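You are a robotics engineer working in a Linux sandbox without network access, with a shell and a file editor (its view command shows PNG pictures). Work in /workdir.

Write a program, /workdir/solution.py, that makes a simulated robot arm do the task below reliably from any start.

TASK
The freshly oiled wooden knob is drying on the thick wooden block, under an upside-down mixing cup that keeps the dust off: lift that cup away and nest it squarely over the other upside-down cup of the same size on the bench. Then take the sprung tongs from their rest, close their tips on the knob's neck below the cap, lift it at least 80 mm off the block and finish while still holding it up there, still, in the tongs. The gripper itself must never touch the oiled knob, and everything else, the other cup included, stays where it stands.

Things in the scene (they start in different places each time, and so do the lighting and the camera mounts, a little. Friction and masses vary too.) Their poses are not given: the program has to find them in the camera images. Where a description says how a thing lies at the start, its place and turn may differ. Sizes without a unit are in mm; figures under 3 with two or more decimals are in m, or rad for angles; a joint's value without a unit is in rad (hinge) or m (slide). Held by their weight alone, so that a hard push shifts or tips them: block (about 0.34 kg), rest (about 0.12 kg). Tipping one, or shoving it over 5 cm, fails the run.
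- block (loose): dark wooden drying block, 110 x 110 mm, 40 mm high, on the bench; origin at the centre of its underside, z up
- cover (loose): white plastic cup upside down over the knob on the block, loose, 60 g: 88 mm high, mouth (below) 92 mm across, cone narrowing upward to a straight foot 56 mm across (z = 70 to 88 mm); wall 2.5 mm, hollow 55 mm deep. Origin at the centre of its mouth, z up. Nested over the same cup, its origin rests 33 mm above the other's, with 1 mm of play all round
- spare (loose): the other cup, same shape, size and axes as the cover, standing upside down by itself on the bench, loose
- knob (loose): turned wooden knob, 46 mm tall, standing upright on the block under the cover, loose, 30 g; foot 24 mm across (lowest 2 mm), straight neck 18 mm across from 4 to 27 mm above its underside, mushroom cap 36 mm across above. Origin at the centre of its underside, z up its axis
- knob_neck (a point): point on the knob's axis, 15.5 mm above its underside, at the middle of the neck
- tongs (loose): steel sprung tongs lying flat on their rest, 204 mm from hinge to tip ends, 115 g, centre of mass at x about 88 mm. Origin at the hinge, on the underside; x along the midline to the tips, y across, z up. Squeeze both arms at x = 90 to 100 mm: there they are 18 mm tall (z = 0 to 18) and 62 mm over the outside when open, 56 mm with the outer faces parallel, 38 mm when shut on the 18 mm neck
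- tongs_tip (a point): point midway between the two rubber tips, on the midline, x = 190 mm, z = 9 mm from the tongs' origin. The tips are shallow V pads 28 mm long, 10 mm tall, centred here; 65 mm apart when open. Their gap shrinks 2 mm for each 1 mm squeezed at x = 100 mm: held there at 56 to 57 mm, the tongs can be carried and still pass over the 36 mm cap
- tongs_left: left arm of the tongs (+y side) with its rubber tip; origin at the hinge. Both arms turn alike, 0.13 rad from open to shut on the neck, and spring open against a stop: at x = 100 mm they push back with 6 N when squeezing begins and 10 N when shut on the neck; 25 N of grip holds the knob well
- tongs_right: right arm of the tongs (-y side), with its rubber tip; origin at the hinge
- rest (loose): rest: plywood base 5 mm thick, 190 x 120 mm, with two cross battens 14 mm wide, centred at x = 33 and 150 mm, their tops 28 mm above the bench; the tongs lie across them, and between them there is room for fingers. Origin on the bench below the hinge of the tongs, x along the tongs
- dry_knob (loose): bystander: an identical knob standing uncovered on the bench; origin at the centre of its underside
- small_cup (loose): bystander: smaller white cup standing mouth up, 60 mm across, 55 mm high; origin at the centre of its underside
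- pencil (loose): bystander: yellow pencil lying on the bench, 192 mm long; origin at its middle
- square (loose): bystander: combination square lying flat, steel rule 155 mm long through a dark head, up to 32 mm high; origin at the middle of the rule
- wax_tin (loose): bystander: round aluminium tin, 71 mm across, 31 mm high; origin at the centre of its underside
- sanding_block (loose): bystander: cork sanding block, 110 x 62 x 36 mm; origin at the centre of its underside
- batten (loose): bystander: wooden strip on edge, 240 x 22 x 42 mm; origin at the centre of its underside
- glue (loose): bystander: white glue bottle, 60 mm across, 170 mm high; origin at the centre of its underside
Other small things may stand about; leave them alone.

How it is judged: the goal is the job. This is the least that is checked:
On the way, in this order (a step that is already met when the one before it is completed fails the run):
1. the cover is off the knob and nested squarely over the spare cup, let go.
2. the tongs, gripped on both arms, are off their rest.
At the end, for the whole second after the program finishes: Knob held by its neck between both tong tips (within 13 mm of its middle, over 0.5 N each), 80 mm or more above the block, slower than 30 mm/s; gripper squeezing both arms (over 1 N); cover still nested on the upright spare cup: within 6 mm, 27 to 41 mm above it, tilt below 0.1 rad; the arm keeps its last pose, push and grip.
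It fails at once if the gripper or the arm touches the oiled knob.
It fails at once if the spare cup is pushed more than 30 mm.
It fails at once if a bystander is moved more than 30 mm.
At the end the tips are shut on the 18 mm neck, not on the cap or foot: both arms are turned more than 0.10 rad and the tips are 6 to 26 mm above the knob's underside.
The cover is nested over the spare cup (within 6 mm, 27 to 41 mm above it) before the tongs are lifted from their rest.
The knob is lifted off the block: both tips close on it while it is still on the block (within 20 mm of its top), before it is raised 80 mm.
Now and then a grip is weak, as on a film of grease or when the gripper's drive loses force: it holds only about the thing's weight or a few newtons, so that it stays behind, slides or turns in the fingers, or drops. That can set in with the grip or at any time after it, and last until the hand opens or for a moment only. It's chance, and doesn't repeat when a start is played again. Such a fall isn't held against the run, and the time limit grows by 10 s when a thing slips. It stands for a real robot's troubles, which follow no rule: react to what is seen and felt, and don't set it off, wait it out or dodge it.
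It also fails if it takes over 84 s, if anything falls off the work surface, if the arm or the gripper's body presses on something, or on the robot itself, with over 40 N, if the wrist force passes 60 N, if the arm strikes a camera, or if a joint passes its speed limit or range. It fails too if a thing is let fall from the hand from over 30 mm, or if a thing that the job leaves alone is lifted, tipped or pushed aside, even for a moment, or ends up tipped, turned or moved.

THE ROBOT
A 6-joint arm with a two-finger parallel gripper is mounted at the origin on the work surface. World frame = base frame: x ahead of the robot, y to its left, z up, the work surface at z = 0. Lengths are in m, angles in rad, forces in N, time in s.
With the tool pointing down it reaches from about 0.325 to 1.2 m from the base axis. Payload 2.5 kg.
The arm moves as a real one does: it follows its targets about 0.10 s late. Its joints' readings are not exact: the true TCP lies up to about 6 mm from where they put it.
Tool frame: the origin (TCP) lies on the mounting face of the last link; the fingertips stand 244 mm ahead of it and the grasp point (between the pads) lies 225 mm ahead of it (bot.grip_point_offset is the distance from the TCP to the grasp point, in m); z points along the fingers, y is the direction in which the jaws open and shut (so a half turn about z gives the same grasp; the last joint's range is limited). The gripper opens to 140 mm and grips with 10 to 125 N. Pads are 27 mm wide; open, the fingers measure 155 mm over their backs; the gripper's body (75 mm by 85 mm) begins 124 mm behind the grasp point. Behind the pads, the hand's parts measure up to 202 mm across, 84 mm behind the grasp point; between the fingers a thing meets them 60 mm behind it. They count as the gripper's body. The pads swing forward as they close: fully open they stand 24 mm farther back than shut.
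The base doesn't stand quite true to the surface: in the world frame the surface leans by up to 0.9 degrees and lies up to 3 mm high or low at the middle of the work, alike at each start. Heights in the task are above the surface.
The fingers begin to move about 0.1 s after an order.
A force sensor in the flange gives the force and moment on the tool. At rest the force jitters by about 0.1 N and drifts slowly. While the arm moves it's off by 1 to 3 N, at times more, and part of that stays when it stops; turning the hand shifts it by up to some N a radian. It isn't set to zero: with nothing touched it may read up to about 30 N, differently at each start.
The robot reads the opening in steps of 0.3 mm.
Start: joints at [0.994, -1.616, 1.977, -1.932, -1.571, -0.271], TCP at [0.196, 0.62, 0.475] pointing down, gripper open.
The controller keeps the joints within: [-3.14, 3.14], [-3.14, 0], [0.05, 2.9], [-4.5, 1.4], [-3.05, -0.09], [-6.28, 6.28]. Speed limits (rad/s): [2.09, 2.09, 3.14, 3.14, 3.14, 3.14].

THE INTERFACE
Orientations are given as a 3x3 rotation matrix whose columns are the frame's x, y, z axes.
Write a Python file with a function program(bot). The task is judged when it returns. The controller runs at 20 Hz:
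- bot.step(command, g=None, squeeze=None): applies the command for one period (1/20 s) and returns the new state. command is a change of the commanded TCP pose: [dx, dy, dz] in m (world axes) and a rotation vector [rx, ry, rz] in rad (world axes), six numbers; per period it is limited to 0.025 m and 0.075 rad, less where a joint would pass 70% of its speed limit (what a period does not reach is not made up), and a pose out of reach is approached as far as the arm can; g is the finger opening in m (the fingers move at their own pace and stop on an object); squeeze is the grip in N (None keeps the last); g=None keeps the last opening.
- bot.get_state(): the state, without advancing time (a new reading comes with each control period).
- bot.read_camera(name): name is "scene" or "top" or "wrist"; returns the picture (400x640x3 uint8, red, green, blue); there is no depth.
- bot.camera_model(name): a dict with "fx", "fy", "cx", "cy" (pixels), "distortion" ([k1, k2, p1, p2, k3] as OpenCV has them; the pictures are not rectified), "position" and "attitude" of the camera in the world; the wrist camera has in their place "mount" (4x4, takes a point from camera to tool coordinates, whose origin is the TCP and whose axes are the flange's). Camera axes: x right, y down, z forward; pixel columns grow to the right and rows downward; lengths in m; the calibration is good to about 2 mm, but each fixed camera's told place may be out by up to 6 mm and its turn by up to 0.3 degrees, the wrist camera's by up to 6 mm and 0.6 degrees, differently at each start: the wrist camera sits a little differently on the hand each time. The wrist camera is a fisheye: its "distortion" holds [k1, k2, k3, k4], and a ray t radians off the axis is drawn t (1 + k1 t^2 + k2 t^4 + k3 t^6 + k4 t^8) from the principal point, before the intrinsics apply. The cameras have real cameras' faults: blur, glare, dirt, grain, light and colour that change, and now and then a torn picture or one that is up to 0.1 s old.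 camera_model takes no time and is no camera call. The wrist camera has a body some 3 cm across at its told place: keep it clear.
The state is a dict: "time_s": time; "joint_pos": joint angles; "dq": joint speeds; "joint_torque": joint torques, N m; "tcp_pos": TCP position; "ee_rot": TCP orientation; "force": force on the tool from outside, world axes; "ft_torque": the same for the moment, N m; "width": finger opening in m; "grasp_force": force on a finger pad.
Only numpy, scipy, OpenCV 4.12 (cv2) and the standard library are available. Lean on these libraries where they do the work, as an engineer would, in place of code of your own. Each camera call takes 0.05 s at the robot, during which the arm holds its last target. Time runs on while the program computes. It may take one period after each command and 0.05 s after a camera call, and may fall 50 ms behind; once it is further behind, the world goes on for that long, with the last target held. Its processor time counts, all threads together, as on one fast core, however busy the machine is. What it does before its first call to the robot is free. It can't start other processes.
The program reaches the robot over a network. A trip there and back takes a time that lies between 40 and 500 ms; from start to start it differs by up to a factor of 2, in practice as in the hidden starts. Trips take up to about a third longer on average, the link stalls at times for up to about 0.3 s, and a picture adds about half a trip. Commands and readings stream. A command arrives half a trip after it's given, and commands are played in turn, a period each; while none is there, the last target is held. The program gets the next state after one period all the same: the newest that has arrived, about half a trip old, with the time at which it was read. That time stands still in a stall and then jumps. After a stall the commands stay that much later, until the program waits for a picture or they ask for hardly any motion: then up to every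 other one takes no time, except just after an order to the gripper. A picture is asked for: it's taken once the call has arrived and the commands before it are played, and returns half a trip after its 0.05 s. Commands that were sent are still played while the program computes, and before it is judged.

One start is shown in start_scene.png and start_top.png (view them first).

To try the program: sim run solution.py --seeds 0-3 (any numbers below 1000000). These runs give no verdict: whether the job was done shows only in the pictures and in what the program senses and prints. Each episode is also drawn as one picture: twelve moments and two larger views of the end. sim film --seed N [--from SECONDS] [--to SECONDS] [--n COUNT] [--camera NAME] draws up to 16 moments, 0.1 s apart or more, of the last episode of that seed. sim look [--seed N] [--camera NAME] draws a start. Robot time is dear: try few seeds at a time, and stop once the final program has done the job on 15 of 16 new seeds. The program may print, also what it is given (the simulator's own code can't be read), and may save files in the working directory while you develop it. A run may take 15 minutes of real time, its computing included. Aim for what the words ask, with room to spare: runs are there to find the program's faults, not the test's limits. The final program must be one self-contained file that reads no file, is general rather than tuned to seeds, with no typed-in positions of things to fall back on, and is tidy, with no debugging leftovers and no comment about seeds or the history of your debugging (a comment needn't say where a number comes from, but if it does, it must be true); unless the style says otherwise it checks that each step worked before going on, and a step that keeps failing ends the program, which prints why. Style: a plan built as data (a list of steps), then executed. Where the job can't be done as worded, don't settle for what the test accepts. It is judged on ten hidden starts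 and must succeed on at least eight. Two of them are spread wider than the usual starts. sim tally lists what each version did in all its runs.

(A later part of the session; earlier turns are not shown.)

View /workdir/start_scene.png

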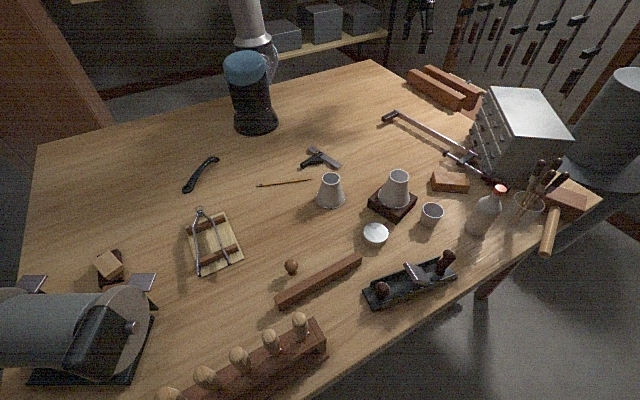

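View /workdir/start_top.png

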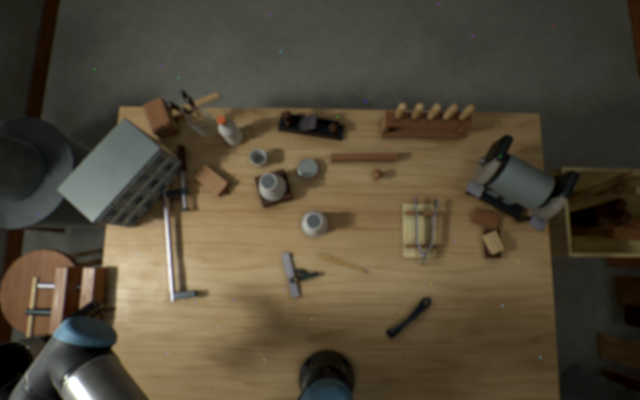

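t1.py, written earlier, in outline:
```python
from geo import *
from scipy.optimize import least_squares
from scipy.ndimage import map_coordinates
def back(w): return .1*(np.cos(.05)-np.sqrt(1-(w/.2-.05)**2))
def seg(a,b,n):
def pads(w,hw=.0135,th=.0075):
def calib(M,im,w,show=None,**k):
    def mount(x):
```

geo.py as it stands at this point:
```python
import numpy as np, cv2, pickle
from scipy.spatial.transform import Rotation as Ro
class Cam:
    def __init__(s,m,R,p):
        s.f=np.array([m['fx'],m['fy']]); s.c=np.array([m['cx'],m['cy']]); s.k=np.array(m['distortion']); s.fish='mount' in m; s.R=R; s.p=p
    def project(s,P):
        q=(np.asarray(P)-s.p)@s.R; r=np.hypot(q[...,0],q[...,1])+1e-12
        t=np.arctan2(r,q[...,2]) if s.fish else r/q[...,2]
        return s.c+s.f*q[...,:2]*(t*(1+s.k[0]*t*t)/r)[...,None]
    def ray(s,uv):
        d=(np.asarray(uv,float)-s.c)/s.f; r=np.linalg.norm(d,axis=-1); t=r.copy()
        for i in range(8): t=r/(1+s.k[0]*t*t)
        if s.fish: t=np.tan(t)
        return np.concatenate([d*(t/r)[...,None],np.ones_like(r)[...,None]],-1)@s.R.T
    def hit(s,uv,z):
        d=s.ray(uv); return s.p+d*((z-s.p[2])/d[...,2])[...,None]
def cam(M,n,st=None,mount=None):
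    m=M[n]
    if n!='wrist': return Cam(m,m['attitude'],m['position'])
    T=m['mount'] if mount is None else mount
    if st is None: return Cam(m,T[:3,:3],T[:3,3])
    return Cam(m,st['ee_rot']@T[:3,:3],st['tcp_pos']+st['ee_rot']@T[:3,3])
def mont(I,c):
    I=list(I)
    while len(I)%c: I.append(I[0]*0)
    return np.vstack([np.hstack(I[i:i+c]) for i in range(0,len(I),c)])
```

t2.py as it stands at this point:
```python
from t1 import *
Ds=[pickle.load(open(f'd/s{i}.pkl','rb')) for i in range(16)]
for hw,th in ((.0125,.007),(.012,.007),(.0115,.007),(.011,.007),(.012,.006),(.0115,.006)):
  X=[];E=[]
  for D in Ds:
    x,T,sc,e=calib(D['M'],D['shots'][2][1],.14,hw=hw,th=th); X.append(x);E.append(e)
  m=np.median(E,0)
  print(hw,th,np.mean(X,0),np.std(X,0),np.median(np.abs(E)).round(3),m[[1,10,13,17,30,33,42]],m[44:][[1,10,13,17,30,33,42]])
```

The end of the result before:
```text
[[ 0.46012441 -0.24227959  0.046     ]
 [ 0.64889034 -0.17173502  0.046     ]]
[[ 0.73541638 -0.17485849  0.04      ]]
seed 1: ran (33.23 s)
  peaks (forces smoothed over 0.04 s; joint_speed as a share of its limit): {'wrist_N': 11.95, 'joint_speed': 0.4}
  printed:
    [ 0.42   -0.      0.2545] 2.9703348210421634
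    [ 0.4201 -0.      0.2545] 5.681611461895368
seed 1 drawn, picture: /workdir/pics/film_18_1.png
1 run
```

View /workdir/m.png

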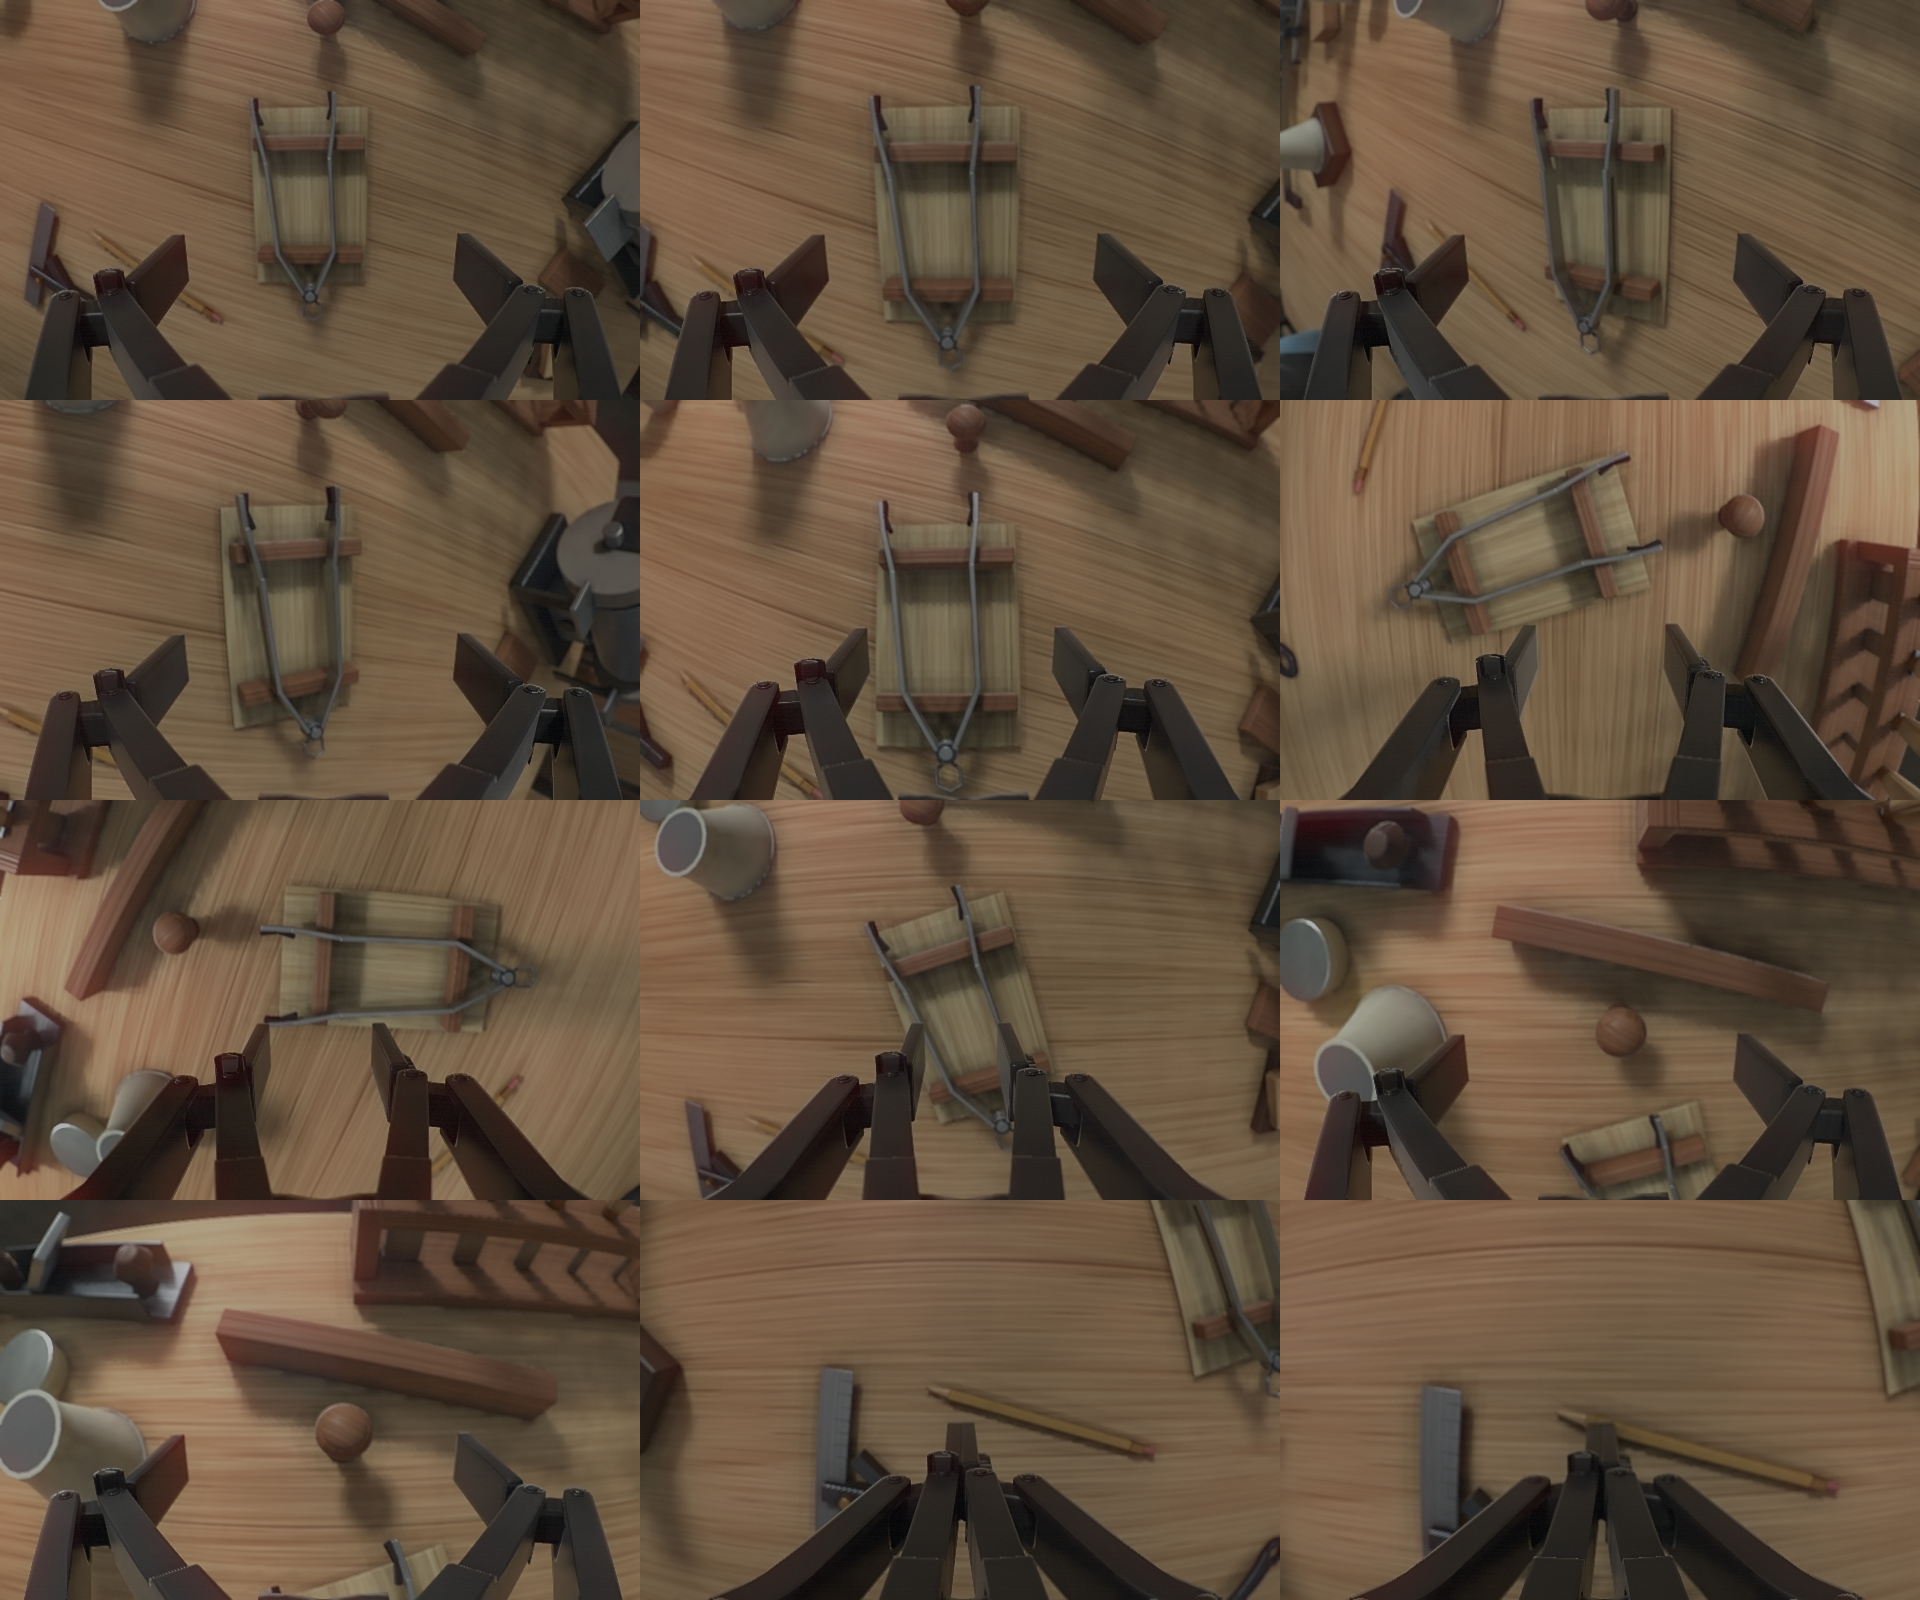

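```bash
cd /workdir; cat > t3.py <<'E'
from t1 import *
import itertools
D=pickle.load(open('d/probe3.pkl','rb')); M=D['M']; S=D['shots'][1:]
for n,im,st in D['shots']:
    if st['width']>.03: x,T,sc,e=calib(M,im,st['width'],hw=.0127,th=.0068); print(round(st['width'],3),x,sc.round(2),np.median(abs(e)).round(2))
x,T,_,_=calib(M,D['shots'][0][1],.14,hw=.0127,th=.0068)
sift=cv2.SIFT_create(contrastThreshold=.008,edgeThreshold=6)
K=[sift.detectAndCompute(cv2.cvtColor(s[1],cv2.COLOR_RGB2GRAY),None) for s in S]
def gap(T,i,j,a,b):
    ci,cj=cam(M,'wrist',S[i][2],T),cam(M,'wrist',S[j][2],T); ra,rb=ci.ray(a),cj.ray(b); n=np.cross(ra,rb); nn=np.linalg.norm(n,axis=1)[:,None]
    t=(np.cross(cj.p-ci.p,rb)*n).sum(1)/nn[:,0]**2
    return (n/nn)@(cj.p-ci.p), ci.p+t[:,None]*ra
PP=[]
for i,j in itertools.combinations(range(len(S)),2):
    m=[a for a,b in cv2.BFMatcher().knnMatch(K[i][1],K[j][1],k=2) if a.distance<.7*b.distance]
    if not m: continue
    a=np.array([K[i][0][q.queryIdx].pt for q in m]);b=np.array([K[j][0][q.trainIdx].pt for q in m])
    ok=np.linalg.norm(a-b,axis=1)>4; a,b=a[ok],b[ok]
    if len(a)==0: continue
    g,P=gap(T,i,j,a,b); ok=(abs(g)<.006)&(P[:,2]>-.02)&(P[:,2]<.1)
    if ok.sum()>3: PP.append((i,j,a[ok],b[ok]))
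print(sum(len(p[2]) for p in PP))
T0=M['wrist']['mount']
def mount(x):
    T=T0.copy(); T[:3,3]+=x[:3]*1e-3; T[:3,:3]=Ro.from_rotvec(x[3:6]*1e-3).as_matrix()@T0[:3,:3]; return T
r=least_squares(lambda x:np.concatenate([gap(mount(x),*p)[0] for p in PP])*1e3,x,loss='cauchy',f_scale=.4)
print('BA',r.x,np.median(abs(r.fun)),np.sqrt(np.diag(np.linalg.inv(r.jac.T@r.jac)))*.5)
for TT in (T,mount(r.x)):
  for p in PP:
    if p[0]==10: g,P=gap(TT,*p); print(np.sort(P[:,2]*1e3).round(1))
pickle.dump(mount(r.x),open('d/T1.pkl','wb'))
E
python3 t3.py
```

```text
0.14 [ 3.17  3.72  2.98 -1.94 -2.37  4.98] 0.2 0.2
0.14 [ 2.29  3.37  2.17 -2.42  3.55  3.21] 0.2 0.12
0.14 [ 2.46  3.75  2.66 -0.98  2.61  3.76] 0.2 0.1
0.14 [2.9  4.04 2.99 0.37 0.33 4.29] 0.2 0.11
0.14 [ 2.85  3.84  2.74 -0.71  0.83  4.06] 0.2 0.11
0.1 [ 2.21  2.98  3.16 -4.25  3.71  2.66] 0.2 0.1
0.07 [ 2.7   3.07  5.33 -4.13 -2.04  2.17] 0.2 0.21
0.056 [ 2.1   3.09  3.98 -4.16  1.21  4.64] 0.2 0.18
0.04 [ 1.79  2.4   4.97 -6.23  2.52  0.89] 0.16 0.19
0.14 [ 2.98  3.38  2.99 -2.27 -0.27  2.69] 0.2 0.12
0.14 [ 3.48  3.84  3.51  0.39 -2.2   2.31] 0.2 0.31
1611
BA [ 2.8   4.01  1.31  0.38  4.64 -1.18] 0.5168668104990345 [0.22 0.24 0.24 0.63 0.52 0.68]
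[-17.6 -15.5  -9.9  -6.9  -5.7  -5.6  -3.9  -2.9  -2.9  -2.6  -2.2  -2.2  -1.6  -0.5   0.4   1.1   1.5   1.5   1.6   2.3   2.5   2.5   3.1   3.2
   3.4   4.1   4.2   4.2   5.6   5.8   6.3   7.2   7.4   7.5   7.8   9.1   9.2  10.1  11.2  12.   17.5  28.2  46.3  51.2]
[-15.8 -13.4  -7.9  -3.5  -2.6  -2.2  -1.8  -0.4  -0.3   1.    1.    1.5   1.7   2.6   3.    3.8   3.8   3.9   4.5   4.8   5.2   5.3   5.3   5.5
   5.5   5.9   6.1   6.4   7.3   8.7   8.9   9.8  10.   10.   10.1  11.8  12.1  12.1  13.8  13.8  19.6  30.2  45.6  51.8]
```

```bash
cd /workdir; cat > t4.py <<'E'
from t1 import *
D=pickle.load(open('d/probe3.pkl','rb')); M=D['M']; S=D['shots'][1:]; T=pickle.load(open('d/T1.pkl','rb'))
def tri(obs):
    A=np.zeros((3,3));b=np.zeros(3)
    for i,uv in obs:
        c=cam(M,'wrist',S[i][2],T); r=c.ray(uv); r/=np.linalg.norm(r); Q=np.eye(3)-np.outer(r,r); A+=Q;b+=Q@c.p
    return np.linalg.solve(A,b)
h=tri([(0,(311,296)),(1,(307,342)),(2,(306,326)),(3,(314,332)),(4,(306,352)),(5,(134,191)),(6,(508,177))]);print(h*1e3)
a=tri([(0,(253,99)),(1,(232,95)),(2,(252,98)),(3,(239,94)),(4,(239,102)),(5,(347,53))]);b=tri([(0,(334,91)),(1,(338,86)),(2,(335,88)),(3,(337,87)),(4,(336,92)),(5,(382,148))]);print(a*1e3,b*1e3)
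d=(a+b)/2-h; yaw=np.arctan2(d[1],d[0]); print(yaw,np.hypot(*d[:2]))
R=Ro.from_euler('z',yaw).as_matrix()
X,Y=np.meshgrid(np.arange(-.03,.22,.00025),np.arange(.055,-.055,-.00025))
out=[]
for i in (1,2,3,4,6):
    P=np.stack([X,Y,0*X],-1)@R.T+[h[0],h[1],.0475]; uv=cam(M,'wrist',S[i][2],T).project(P).astype('f4')
    o=cv2.remap(S[i][1],uv[...,0],uv[...,1],cv2.INTER_CUBIC); f=o.astype('f4')
    pale=np.clip((np.log(f[...,2]+8)-np.log(f[...,0]+8)+.8)*280,0,255).astype('u1')
    o=cv2.convertScaleAbs(o[...,::-1],alpha=1.6); o=np.hstack([o,np.dstack([pale]*3)])
    o[20::40,::4]=255;o[::4,0::40]=255
    out.append(o)
cv2.imwrite('m.png',np.vstack(out[:4]))
print(h,yaw)
E
python3 t4.py
```

View /workdir/m.png

```text
[ 467.04 -247.21   48.12]
[ 639.4  -135.37   40.1 ] [ 668.89 -208.94   42.11]
0.381493310597386 0.2015993779810356
[ 0.47 -0.25  0.05] 0.381493310597386
```

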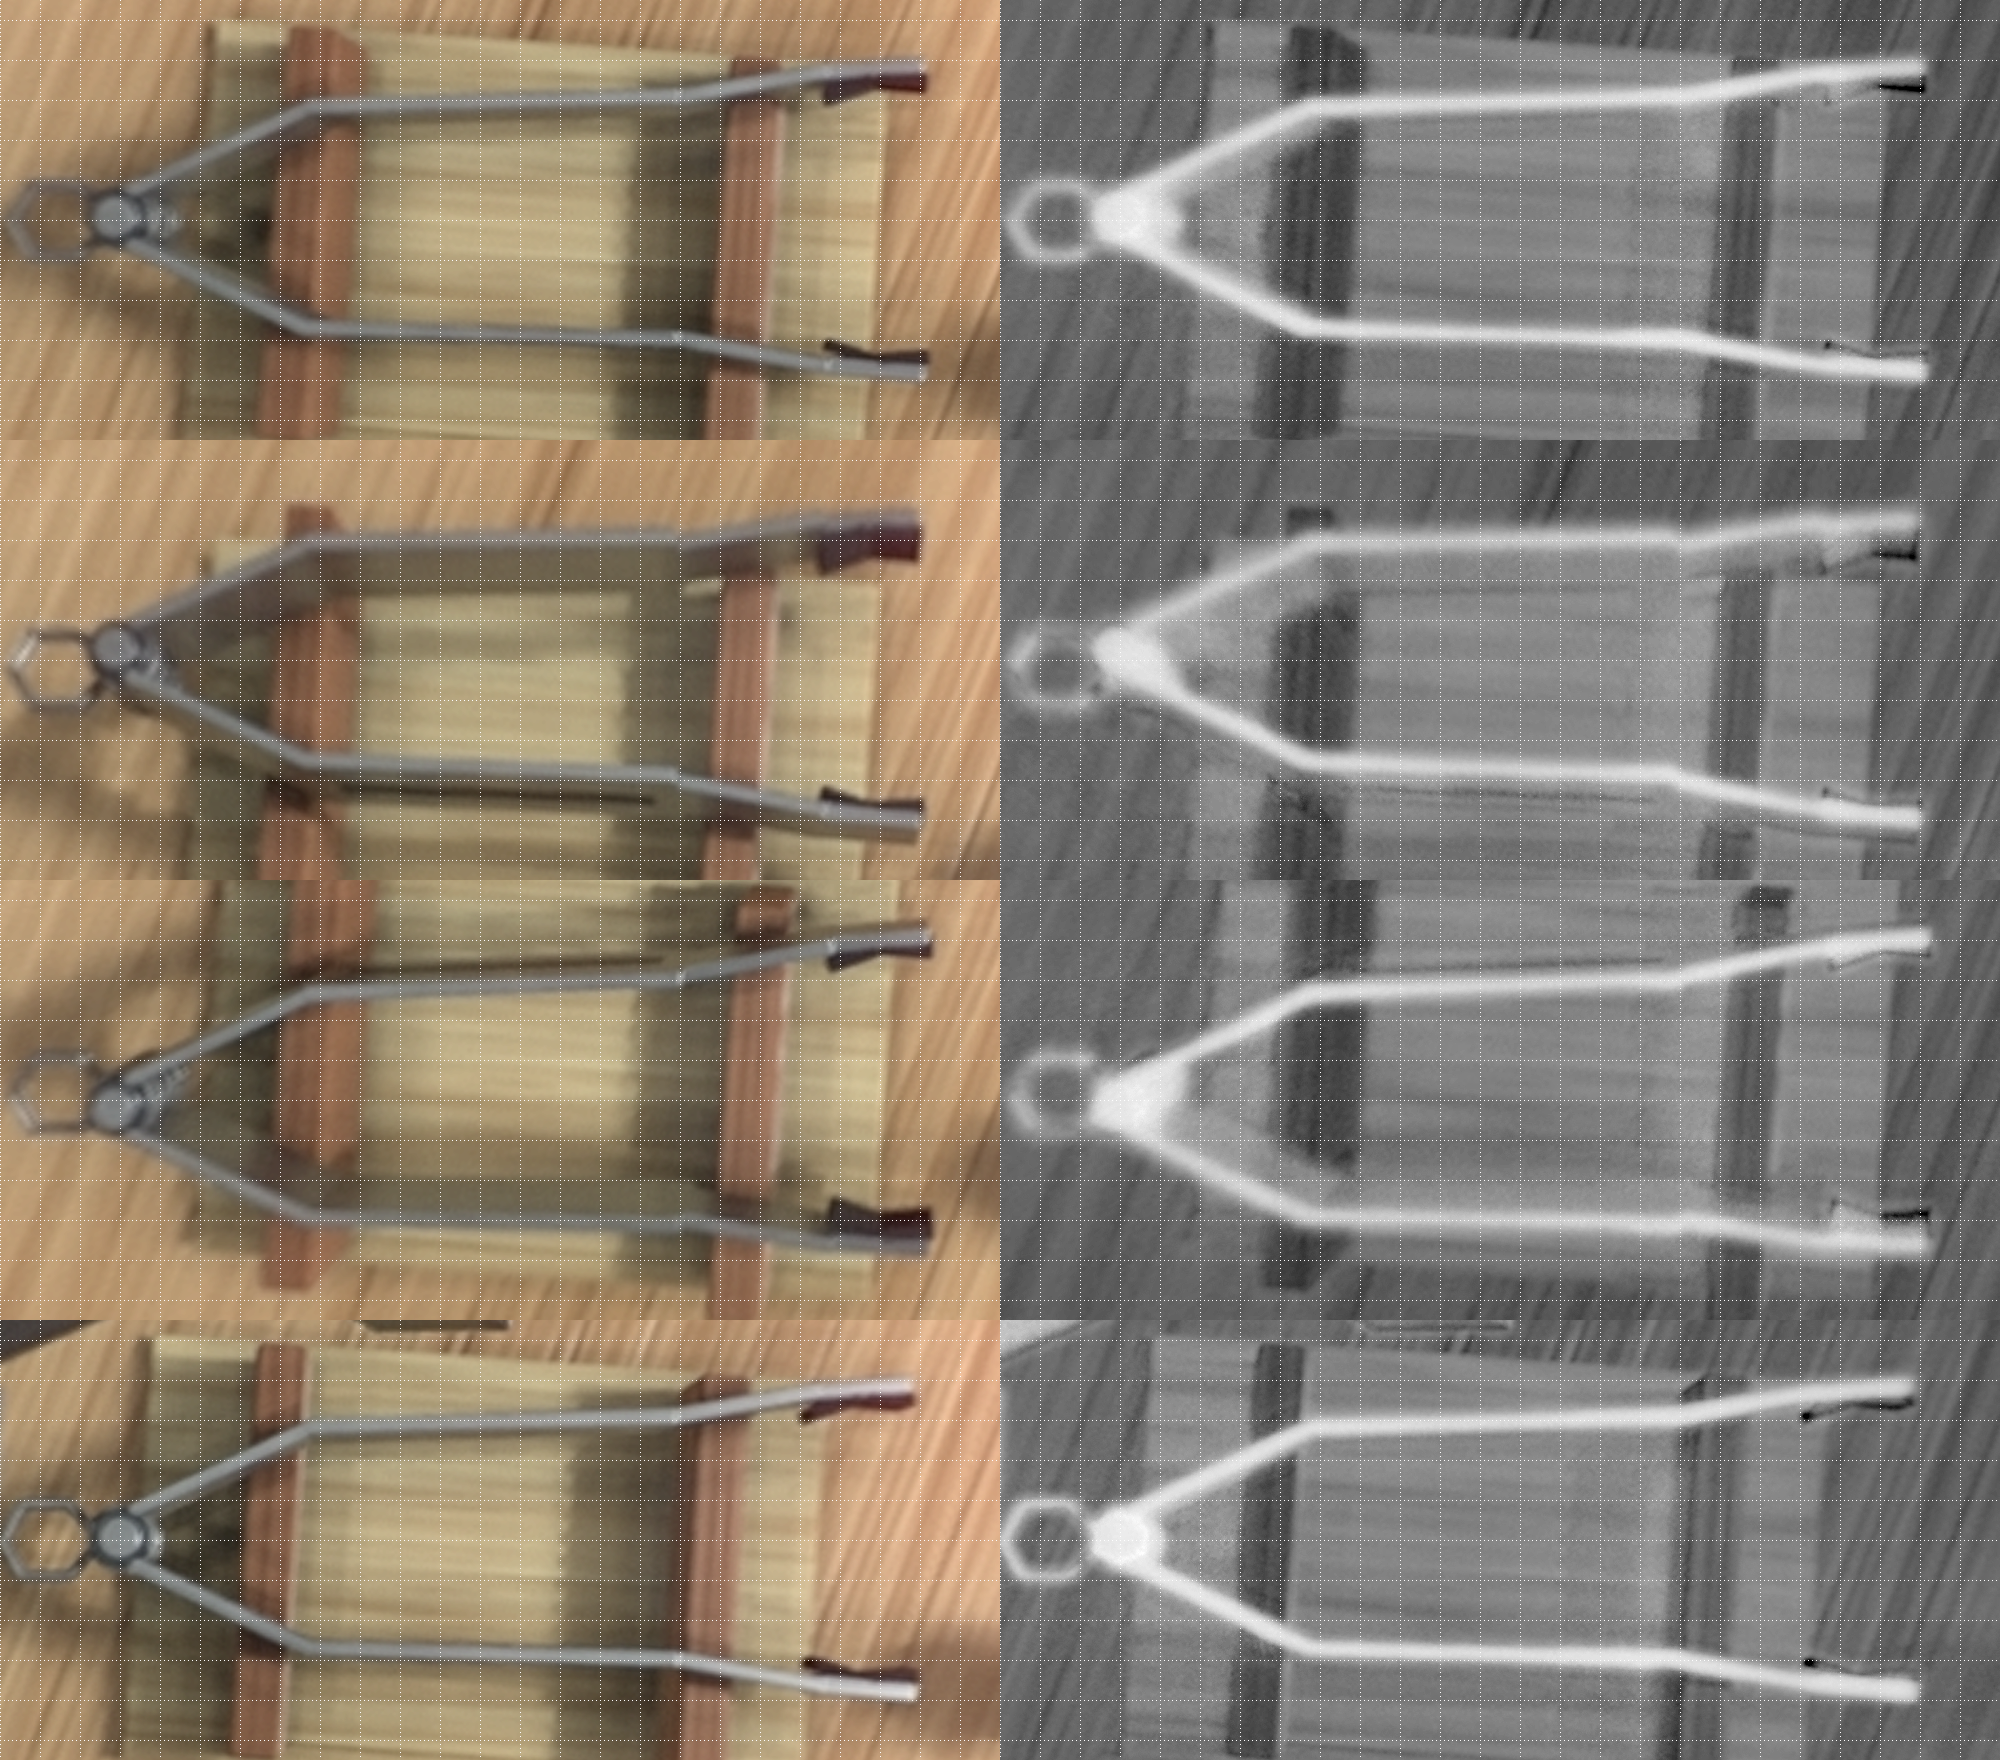

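```bash
cd /workdir; cat > p_head.py <<'E'
"""Uncover an oiled knob, nest the cover on the spare cup, and lift the knob with tongs.

The fixed cameras give rough places and a map of the clutter. The wrist camera, calibrated
against the gripper's own pads, gives exact poses by fitting outlines to its pictures.
The job is the list PLAN at the end of the file. Units are m, rad, N and s.
"""
from collections import Counter, namedtuple
from functools import cached_property

import cv2
import numpy as np
from scipy.ndimage import map_coordinates
from scipy.optimize import least_squares
from scipy.spatial.transform import Rotation

MM = 1e-3
UP = np.array([0.0, 0.0, 1.0])
DOWN = np.diag([1.0, -1.0, -1.0])        # tool pointing down, wrist camera towards +x

# Gripper
PERIOD = 0.05
FINGER_LENGTH = 244 * MM
FINGER_LINK = 100 * MM
PAD_HALF_WIDTH, PAD_THICKNESS, PAD_SETBACK = 12.7 * MM, 6.8 * MM, 2.2 * MM   # as the camera sees it
REACH = (0.35, 1.05)

# Cups, block and knob
CUP_HEIGHT, CUP_FOOT, CUP_DISC, CUP_MOUTH = 88 * MM, 28 * MM, 24 * MM, 46 * MM   # height, radii
NEST_RISE = 33 * MM
BLOCK_HEIGHT = 40 * MM
KNOB_HEIGHT, NECK_MIDDLE = 46 * MM, 15.5 * MM
CAP_RADIUS, CAP_WIDEST = 18 * MM, 34 * MM

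# Tongs: the middle line of the left arm's top face when open, and points on the midline
TONGS_ARM = MM * np.array([[8, 8.5, 18], [46.5, 27.6, 18], [140, 30.5, 18],
                           [141, 30.5, 16], [177, 36.5, 15], [203.5, 38.5, 14]])
TONGS_HALF_THICKNESS = 2 * MM
TONGS_GRIP = MM * np.array([95.0, 0.0, 0.0])
TONGS_TIP = MM * np.array([190.0, 0.0, 9.0])
TONGS_OPEN = 62 * MM
REST_HEIGHT = 28 * MM


class StepFailed(Exception):
    """A step's check did not pass."""


def require(condition, reason):
    if not condition:
        raise StepFailed(reason)


# ---------------------------------------------------------------- geometry

def pose(position=(0, 0, 0), rotation=np.eye(3)):
    matrix = np.eye(4)
    matrix[:3, :3], matrix[:3, 3] = rotation, position
    return matrix


def transform(matrix, points):
    return points @ matrix[:3, :3].T + matrix[:3, 3]


def turn(vector):
    return cv2.Rodrigues(np.asarray(vector, float))[0]


def heading(matrix):
    return np.arctan2(matrix[1, 0], matrix[0, 0])


def tilt(matrix):
    return np.arccos(min(1.0, abs(matrix[2, 2])))


def nudged(matrix, change):
    """The pose shifted by change[:3] and turned by change[3:6], both in its own axes."""
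    return matrix @ pose(change[:3], turn(change[3:6]))


def fingertip(width):
    """How far the fingertips stand ahead of the TCP: the pads swing back as they open."""
    shut = -0.05
    return FINGER_LENGTH - FINGER_LINK * (np.cos(shut) - np.sqrt(1 - (width / 2 / FINGER_LINK + shut) ** 2))

E
cat > p_vis.py <<'E'

# ---------------------------------------------------------------- pictures

class View:
    """A picture and the camera that took it. `tool` is the hand's pose, for wrist pictures."""

    def __init__(self, image, model, camera, tool=None):
        self.image, self.camera, self.tool = image, camera, tool
        self.matrix = np.array([[model["fx"], 0, model["cx"]], [0, model["fy"], model["cy"]], [0, 0, 1.0]])
        self.distortion = np.asarray(model["distortion"], float)
        self.lens = cv2.fisheye if "mount" in model else cv2

    @cached_property
    def smooth(self):
        return cv2.GaussianBlur(self.image.astype(np.float32), (0, 0), 0.8) + 8

    @cached_property
    def light(self):
        return np.log(self.smooth[..., 0] + self.smooth[..., 1])

    @cached_property
    def dark(self):
        return -self.light

    @cached_property
    def pale(self):
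        """High on white and grey things and low on wood, however brightly they are lit."""
        return np.log(self.smooth[..., 2] / self.smooth[..., 0])

    def project(self, points):
        local = transform(np.linalg.inv(self.camera), points).reshape(-1, 1, 3)
        pixels = self.lens.projectPoints(local, np.zeros(3), np.zeros(3), self.matrix, self.distortion)[0]
        return pixels.reshape(points.shape[:-1] + (2,))

    def rectified(self, channel, grid, height):
        """The channel as seen from straight above on a level plane."""
        plane = np.array([[grid.step, 0, grid.x], [0, grid.step, grid.y], [0, 0, height], [0, 0, 1]])
        to_rays = (np.linalg.inv(self.camera) @ plane)[:3]
        maps = self.lens.initUndistortRectifyMap(self.matrix, self.distortion, np.linalg.inv(to_rays),
                                                 np.eye(3), grid.size, cv2.CV_32FC1)
        return cv2.remap(channel, *maps, cv2.INTER_LINEAR, borderMode=cv2.BORDER_REPLICATE)


class Grid:
    """A level raster around a centre: columns run along x, rows along y."""

    def __init__(self, centre, half_x, half_y, step):
        self.x, self.y, self.step = centre[0] - half_x, centre[1] - half_y, step
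        self.size = (round(2 * half_x / step) + 1, round(2 * half_y / step) + 1)

    @cached_property
    def places(self):
        cells = np.dstack(np.meshgrid(np.arange(self.size[0]), np.arange(self.size[1])))
        return cells * self.step + (self.x, self.y)

    def peak(self, score):
        cell = np.unravel_index(score.argmax(), score.shape)
        return score[cell], self.places[cell]

    def distance(self, place):
        return np.linalg.norm(self.places - place[:2], axis=2)


def sample(channel, pixels, outside=np.nan):
    return map_coordinates(channel, [pixels[..., 1], pixels[..., 0]], order=1, cval=outside)


def correlate(picture, template):
    """Normalised correlation, with the template's centre over each cell of the picture."""
    margin = template.shape[0] // 2
    padded = cv2.copyMakeBorder(picture, *[margin] * 4, cv2.BORDER_REPLICATE)
    return cv2.matchTemplate(padded, template.astype(np.float32), cv2.TM_CCOEFF_NORMED)


# ---------------------------------------------------------------- outline fitting

# Sites along an edge. Seen from the camera, the channel is higher to the left of `along`.
Edge = namedtuple("Edge", "channel points along")
Fit = namedtuple("Fit", "values support")
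MIN_CONTRAST = 0.03


def line(channel, start, end, count):
    start, end = np.asarray(start, float), np.asarray(end, float)
    share = 0.08 + 0.84 * (np.arange(count)[:, None] + 0.5) / count
    return Edge(channel, start + share * (end - start), np.tile(end - start, (count, 1)))


def circle(channel, radius, height, count):
    angle = np.arange(count) * 2 * np.pi / count
    cos, sin = np.cos(angle), np.sin(angle)
    return Edge(channel, np.c_[radius * cos, radius * sin, np.full(count, height)], np.c_[-sin, cos, 0 * sin])


def joined(edges):
    return Edge(edges[0].channel, np.vstack([e.points for e in edges]), np.vstack([e.along for e in edges]))


def placed(matrix, edge):
    return Edge(edge.channel, transform(matrix, edge.points), edge.along @ matrix[:3, :3].T)


def edge_sites(view, edge):
    """The edge's pixels, and their normals towards the higher side."""
    pixels = view.project(edge.points)
    along = view.project(edge.points + 1e-3 * edge.along) - pixels
    along /= np.linalg.norm(along, axis=1, keepdims=True)
    return pixels, np.c_[along[:, 1], -along[:, 0]]


def contrast(view, edge, pixels, normals, gap):
    channel = getattr(view, edge.channel)
    return np.nan_to_num(sample(channel, pixels + gap * normals) - sample(channel, pixels - gap * normals))


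def match_edge(view, edge, reach):
    """Search along each normal for the edge: its pixels, the normals, and where it was seen."""
    pixels, normals = edge_sites(view, edge)
    offsets = np.arange(-reach, reach + 0.1, 0.2)
    tried = pixels[:, None] + offsets[:, None] * normals[:, None]
    strength = contrast(view, edge, tried, normals[:, None], 1.0)
    best, sites = strength.argmax(1), np.arange(len(pixels))
    seen = (strength[sites, best] > MIN_CONTRAST) & (best > 0) & (best < len(offsets) - 1)
    return tried[sites, best], normals, seen


def fit_outline(scene, start, spread, reaches=(5, 3, 2)):
    """Adjust values, expected within `spread` of `start`, until the edges meet the pictures.

    scene(values) lists (view, edge) pairs. The support is the share of sites found, pair by pair.
    """
    start, spread = np.asarray(start, float), np.asarray(spread, float)
    scaled = np.zeros(len(start))

    def misses(scaled):
        return [((view.project(edge.points) - found) * normals).sum(1) * seen
                for (view, edge), (found, normals, seen) in zip(scene(start + scaled * spread), matches)]

    for reach in reaches:
        matches = [match_edge(view, edge, reach) for view, edge in scene(start + scaled * spread)]
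        scaled = least_squares(lambda s: np.concatenate(misses(s) + [0.5 * s]), scaled,
                               loss="soft_l1" if reach > 3 else "cauchy", f_scale=0.6, max_nfev=8, ftol=1e-4).x
    support = [np.mean(seen & (abs(miss) < 1.0)) for miss, (_, _, seen) in zip(misses(scaled), matches)]
    return Fit(start + scaled * spread, np.array(support))


def best_shift(view, edge, reach, cap):
    """The shift in pixels at which the edge meets most contrast, each site's limited to `cap`."""
    pixels, normals = edge_sites(view, edge)
    steps = np.arange(-reach, reach + 1, 1.5)
    shifts = np.dstack(np.meshgrid(steps, steps)).reshape(-1, 1, 2)
    score = np.clip(contrast(view, edge, pixels + shifts, normals, 1.5), -cap, cap).mean(1)
    return score.max(), shifts[score.argmax(), 0]


def shift_to_world(view, point, shift):
    """The level displacement of a point that moves its picture by `shift` pixels."""
    pixels = view.project(point + MM * np.array([[0, 0, 0], [1, 0, 0], [0, 1, 0]]))
    return MM * np.r_[np.linalg.solve((pixels[1:] - pixels[0]).T, shift), 0]


# ---------------------------------------------------------------- the gripper's pads

def pad_outline(width):
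    tip, half, edges = fingertip(width) - PAD_SETBACK, PAD_HALF_WIDTH, []
    for side in (-1, 1):
        face, back = side * width / 2, side * (width / 2 + PAD_THICKNESS)
        corners = [(half, back, tip - 0.04), (half, back, tip), (half, face, tip),
                   (-half, face, tip), (-half, face, tip - 0.04)][::side]
        edges += [line("dark", a, b, n) for a, b, n in zip(corners, corners[1:], (12, 3, 16, 12)[::side])]
    return joined(edges)


def fit_mount(image, model, width):
    """The wrist camera's true pose on the hand, from where it sees the pads."""
    told, pads = np.asarray(model["mount"]), pad_outline(width)
    view = View(image, model, told)

    def scene(change):
        view.camera = nudged(told, change)
        return [(view, pads)]

    shift = best_shift(view, pads, 24, 0.2)[1]
    start = -told[:3, :3].T @ shift_to_world(view, UP * fingertip(width), shift)
    fit = fit_outline(scene, np.r_[start, 0, 0, 0], [6 * MM] * 3 + [0.004] * 3, (6, 4, 2, 2))
    return nudged(told, fit.values), fit.support[0]


# ---------------------------------------------------------------- cups

CUP_DISC_EDGE = circle("dark", CUP_DISC, CUP_HEIGHT, 48)
CUP_FOOT_EDGE = circle("light", CUP_FOOT, CUP_HEIGHT, 48)
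CUP_MOUTH_EDGE = circle("pale", CUP_MOUTH, 1 * MM, 48)


def cup_score(view, grid, base):
    """How much each place looks like a cup's foot, a grey disc in a white rim, for a given base height."""
    cells = round((CUP_FOOT + 3 * MM) / grid.step)
    radius = np.hypot(*np.mgrid[-cells:cells + 1, -cells:cells + 1]) * grid.step
    rim = np.exp(-((radius - (CUP_DISC + CUP_FOOT) / 2) / (3 * MM)) ** 2)
    rim -= 0.4 * (radius < CUP_DISC - 2 * MM)
    height = base + CUP_HEIGHT
    return correlate(view.rectified(view.smooth[..., 2], grid, height), rim)


def fit_cup(views, cup, lean=0.004):
    """Refine a cup's pose. The support is that of its foot's disc in the worst view."""
    def scene(change):
        matrix = nudged(cup, np.r_[change, 0])
        return [(view, placed(matrix, edge)) for view in views
                for edge in (CUP_DISC_EDGE, CUP_FOOT_EDGE, CUP_MOUTH_EDGE)]

    fit = fit_outline(scene, np.zeros(5), [10 * MM] * 3 + [lean] * 2)
    return nudged(cup, np.r_[fit.values, 0]), fit.support


# ---------------------------------------------------------------- tongs

def tongs_outline(closing, first=0):
    """The arms' top faces from their part `first` on, each arm turned inwards by `closing`."""
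    edges = []
    for side in (1, -1):
        middle = (TONGS_ARM @ turn(-closing * UP).T) * (1, side, 1)
        for part, count in ((0, 8), (1, 14), (3, 7), (4, 6))[first:]:
            start, end = middle[part], middle[part + 1]
            left = np.cross(UP, end - start)
            left *= TONGS_HALF_THICKNESS / np.linalg.norm(left)
            edges += [line("pale", start - left, end - left, count), line("pale", end + left, start + left, count)]
        edges.append(line("pale", end - left / 2, end + left / 2, 4))
    return joined(edges)


def tongs_picture(view, grid, base):
    """Thin things that are paler or darker than their surroundings, on the plane of the tongs."""
    kernel = cv2.getStructuringElement(cv2.MORPH_ELLIPSE, (2 * round(9 * MM / grid.step) + 1,) * 2)
    total = 0
    for channel, weight in ((view.pale, 1.0), (view.dark, 0.25)):
        plane = view.rectified(channel, grid, base + 14 * MM)
        total = total + weight * cv2.morphologyEx(plane, cv2.MORPH_TOPHAT, kernel)
    return cv2.GaussianBlur(np.minimum(total, 0.4), (0, 0), 1.0)


def search_tongs(views, grid, base, yaws):
    """The score and pose of the best match for tongs lying flat at height `base`."""
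    picture = sum(tongs_picture(view, grid, base) for view in views)
    cells, best = round(0.125 / grid.step), (-1, None)
    arms = [np.vstack([[0, 0, 0], TONGS_ARM]) * (1, side, 0) - TONGS_GRIP for side in (1, -1)]
    for yaw in yaws:
        rotation = turn(yaw * UP)
        strokes = [np.int32(16 * ((arm @ rotation.T)[:, :2] / grid.step + cells)) for arm in arms]
        template = cv2.polylines(np.zeros((2 * cells + 1,) * 2, np.uint8), strokes, False, 255, 1, cv2.LINE_AA, 4)
        template = cv2.GaussianBlur(template.astype(np.float32), (0, 0), 1.2)
        score, place = grid.peak(cv2.filter2D(picture, -1, template / template.sum() - surround(template)))
        if score > best[0]:
            best = score, pose(np.r_[place, base] - rotation @ TONGS_GRIP, rotation)
    return best


def surround(template):
    wide = cv2.GaussianBlur(template, (0, 0), 3.0)
    return wide / wide.sum()


def fit_tongs(views, tongs, spread, closing=0.0, closing_spread=1e-4, first=0, reaches=(7, 5, 3, 2)):
    """Refine the tongs' pose about their grip point: the pose, the arms' turn and the worst support."""
    pivot, back = tongs @ pose(TONGS_GRIP), pose(-TONGS_GRIP)
    wide, narrow = tongs_outline(closing, first), tongs_outline(closing + 0.01, first)

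    def scene(values):
        points = wide.points + (narrow.points - wide.points) * values[6] / 0.01
        edge = placed(nudged(pivot, values) @ back, wide._replace(points=points))
        return [(view, edge) for view in views]

    fit = fit_outline(scene, np.zeros(7), np.r_[spread, closing_spread], reaches)
    return nudged(pivot, fit.values) @ back, closing + fit.values[6], fit.support.min()

E
cat > t5.py <<'E'
exec(open('p_head.py').read()+open('p_vis.py').read())
import pickle,time
from geo import mont
np.set_printoptions(precision=2,suppress=True,linewidth=150)
def fixed(D,i):
    n,im,st=D['shots'][i]; m=D['M'][n]; return View(im,m,pose(m['position'],m['attitude']))
if __name__=='__main__':
  out=[];X=[]
  for i in range(16):
    D=pickle.load(open(f'd/s{i}.pkl','rb')); t=time.process_time()
    T,s=fit_mount(D['shots'][2][1],D['M']['wrist'],.14); X.append((T-D['M']['wrist']['mount'])[:3,3]*1e3);t1=time.process_time()
    V=[fixed(D,0),fixed(D,1)]
    g=Grid((.6,0),.35,.65,.0025)
    o=V[0].image[...,::-1].copy(); txt=''
    for base in (0,.04):
        a,b=[cup_score(v,g,base) for v in V]; sc=a+.7*cv2.dilate(b,np.ones((7,7)))
        for k in range(3):
            v,p=g.peak(sc); txt+=f' {v:.2f}({g.peak(np.where(g.distance(p)<.002,a,-1))[0]:.2f})'; sc[g.distance(p)<.05]=-1
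            if k==0: cv2.polylines(o,[np.int32(V[0].project(CUP_FOOT_EDGE.points+np.r_[p,base]))],True,(0,0,255) if base else (255,0,0))
        txt+=' |'
    t2=time.process_time()
    g=Grid((.6,0),.35,.65,.004)
    sc,P=search_tongs(V,g,.028,np.arange(0,2*np.pi,.1))
    for u in V[0].project(transform(P,tongs_outline(0).points)): cv2.circle(o,tuple(np.int32(u)),0,(0,255,0))
    print(i,X[-1],round(s,2),txt,round(sc,3),P[:2,3],round(heading(P),2),np.array([t1-t,t2-t1,time.process_time()-t2]))
    out.append(o[100:340,130:530])
  print(np.mean(X,0))
  cv2.imwrite('m.png',mont(out,4))
E
python3 t5.py
```

View /workdir/m.png

```text
0 [ 3.81 -1.97  1.49] 0.84  0.87(0.73) 0.82(0.73) 0.76(0.51) | 1.01(0.72) 0.83(0.62) 0.74(0.48) | 0.063 [ 0.37 -0.2 ] -0.18 [0.03 0.07 0.21]
1 [2.91 3.57 0.88] 0.98  0.98(0.73) 0.74(0.41) 0.73(0.54) | 0.81(0.42) 0.77(0.55) 0.73(0.54) | 0.034 [ 0.74 -0.54] 0.0 [0.03 0.06 0.21]
2 [ 4.73 -1.72 -1.34] 1.0  0.93(0.65) 0.76(0.74) 0.73(0.45) | 1.16(0.83) 0.77(0.51) 0.72(0.45) | 0.061 [ 0.38 -0.28] -0.28 [0.02 0.06 0.21]
3 [ 0.01 -0.86  2.41] 1.0  0.84(0.53) 0.77(0.66) 0.70(0.34) | 0.83(0.64) 0.82(0.64) 0.70(0.59) | 0.065 [ 0.48 -0.19] -0.48 [0.02 0.06 0.21]
4 [-0.53 -1.14 -4.63] 0.99  1.17(0.82) 0.82(0.73) 0.77(0.55) | 1.04(0.73) 0.75(0.68) 0.75(0.52) | 0.07 [ 0.42 -0.23] -0.28 [0.03 0.07 0.21]
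5 [-3.62 -2.26 -2.33] 1.0  1.07(0.72) 0.96(0.74) 0.78(0.57) | 1.06(0.74) 0.71(0.50) 0.70(0.56) | 0.065 [ 0.46 -0.31] 0.1 [0.02 0.07 0.21]
6 [ 1.03 -2.04  4.48] 1.0  0.72(0.38) 0.70(0.43) 0.67(0.48) | 0.95(0.64) 0.67(0.35) 0.66(0.37) | 0.061 [ 0.38 -0.32] 0.1 [0.02 0.07 0.22]
7 [0.8  1.3  1.28] 1.0  0.93(0.69) 0.83(0.45) 0.75(0.49) | 0.92(0.61) 0.76(0.55) 0.71(0.46) | 0.066 [ 0.42 -0.29] -0.48 [0.02 0.06 0.19]
8 [1.97 2.72 0.76] 0.99  0.80(0.61) 0.70(0.45) 0.67(0.48) | 0.68(0.45) 0.67(0.44) 0.64(0.50) | 0.079 [ 0.35 -0.35] 0.2 [0.02 0.07 0.2 ]
9 [ 0.57 -3.19  1.51] 1.0  0.83(0.60) 0.71(0.49) 0.67(0.72) | 0.75(0.66) 0.70(0.37) 0.70(0.43) | 0.057 [ 0.43 -0.3 ] 0.1 [0.02 0.07 0.2 ]
10 [ 3.33  2.88 -3.39] 1.0  1.23(0.82) 0.74(0.59) 0.68(0.66) | 0.93(0.69) 0.87(0.66) 0.79(0.71) | 0.074 [ 0.37 -0.25] -0.58 [0.02 0.06 0.2 ]
11 [ 5.15 -1.9  -2.3 ] 1.0  1.17(0.85) 0.72(0.62) 0.68(0.58) | 0.93(0.57) 0.75(0.56) 0.70(0.51) | 0.057 [ 0.29 -0.33] -0.38 [0.02 0.07 0.21]
12 [-1.01 -0.82  4.25] 1.0  1.13(0.64) 0.78(0.64) 0.72(0.47) | 0.80(0.56) 0.75(0.45) 0.71(0.47) | 0.056 [ 0.33 -0.32] -0.08 [0.03 0.06 0.19]
13 [ 0.94 -3.44  2.7 ] 0.98  1.12(0.73) 0.96(0.76) 0.79(0.58) | 1.12(0.81) 0.91(0.56) 0.69(0.40) | 0.058 [ 0.36 -0.25] -0.38 [0.02 0.06 0.21]
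14 [ 3.52 -1.97  1.01] 1.0  1.03(0.66) 0.88(0.72) 0.72(0.60) | 0.92(0.73) 0.75(0.50) 0.73(0.38) | 0.052 [ 0.39 -0.22] -0.18 [0.02 0.07 0.2 ]
15 [-0.14  4.74  3.68] 1.0  1.20(0.80) 0.73(0.51) 0.68(0.46) | 1.10(0.74) 0.84(0.50) 0.77(0.66) | 0.06 [ 0.36 -0.33] -0.38 [0.02 0.06 0.19]
[ 1.47 -0.38  0.65]
```

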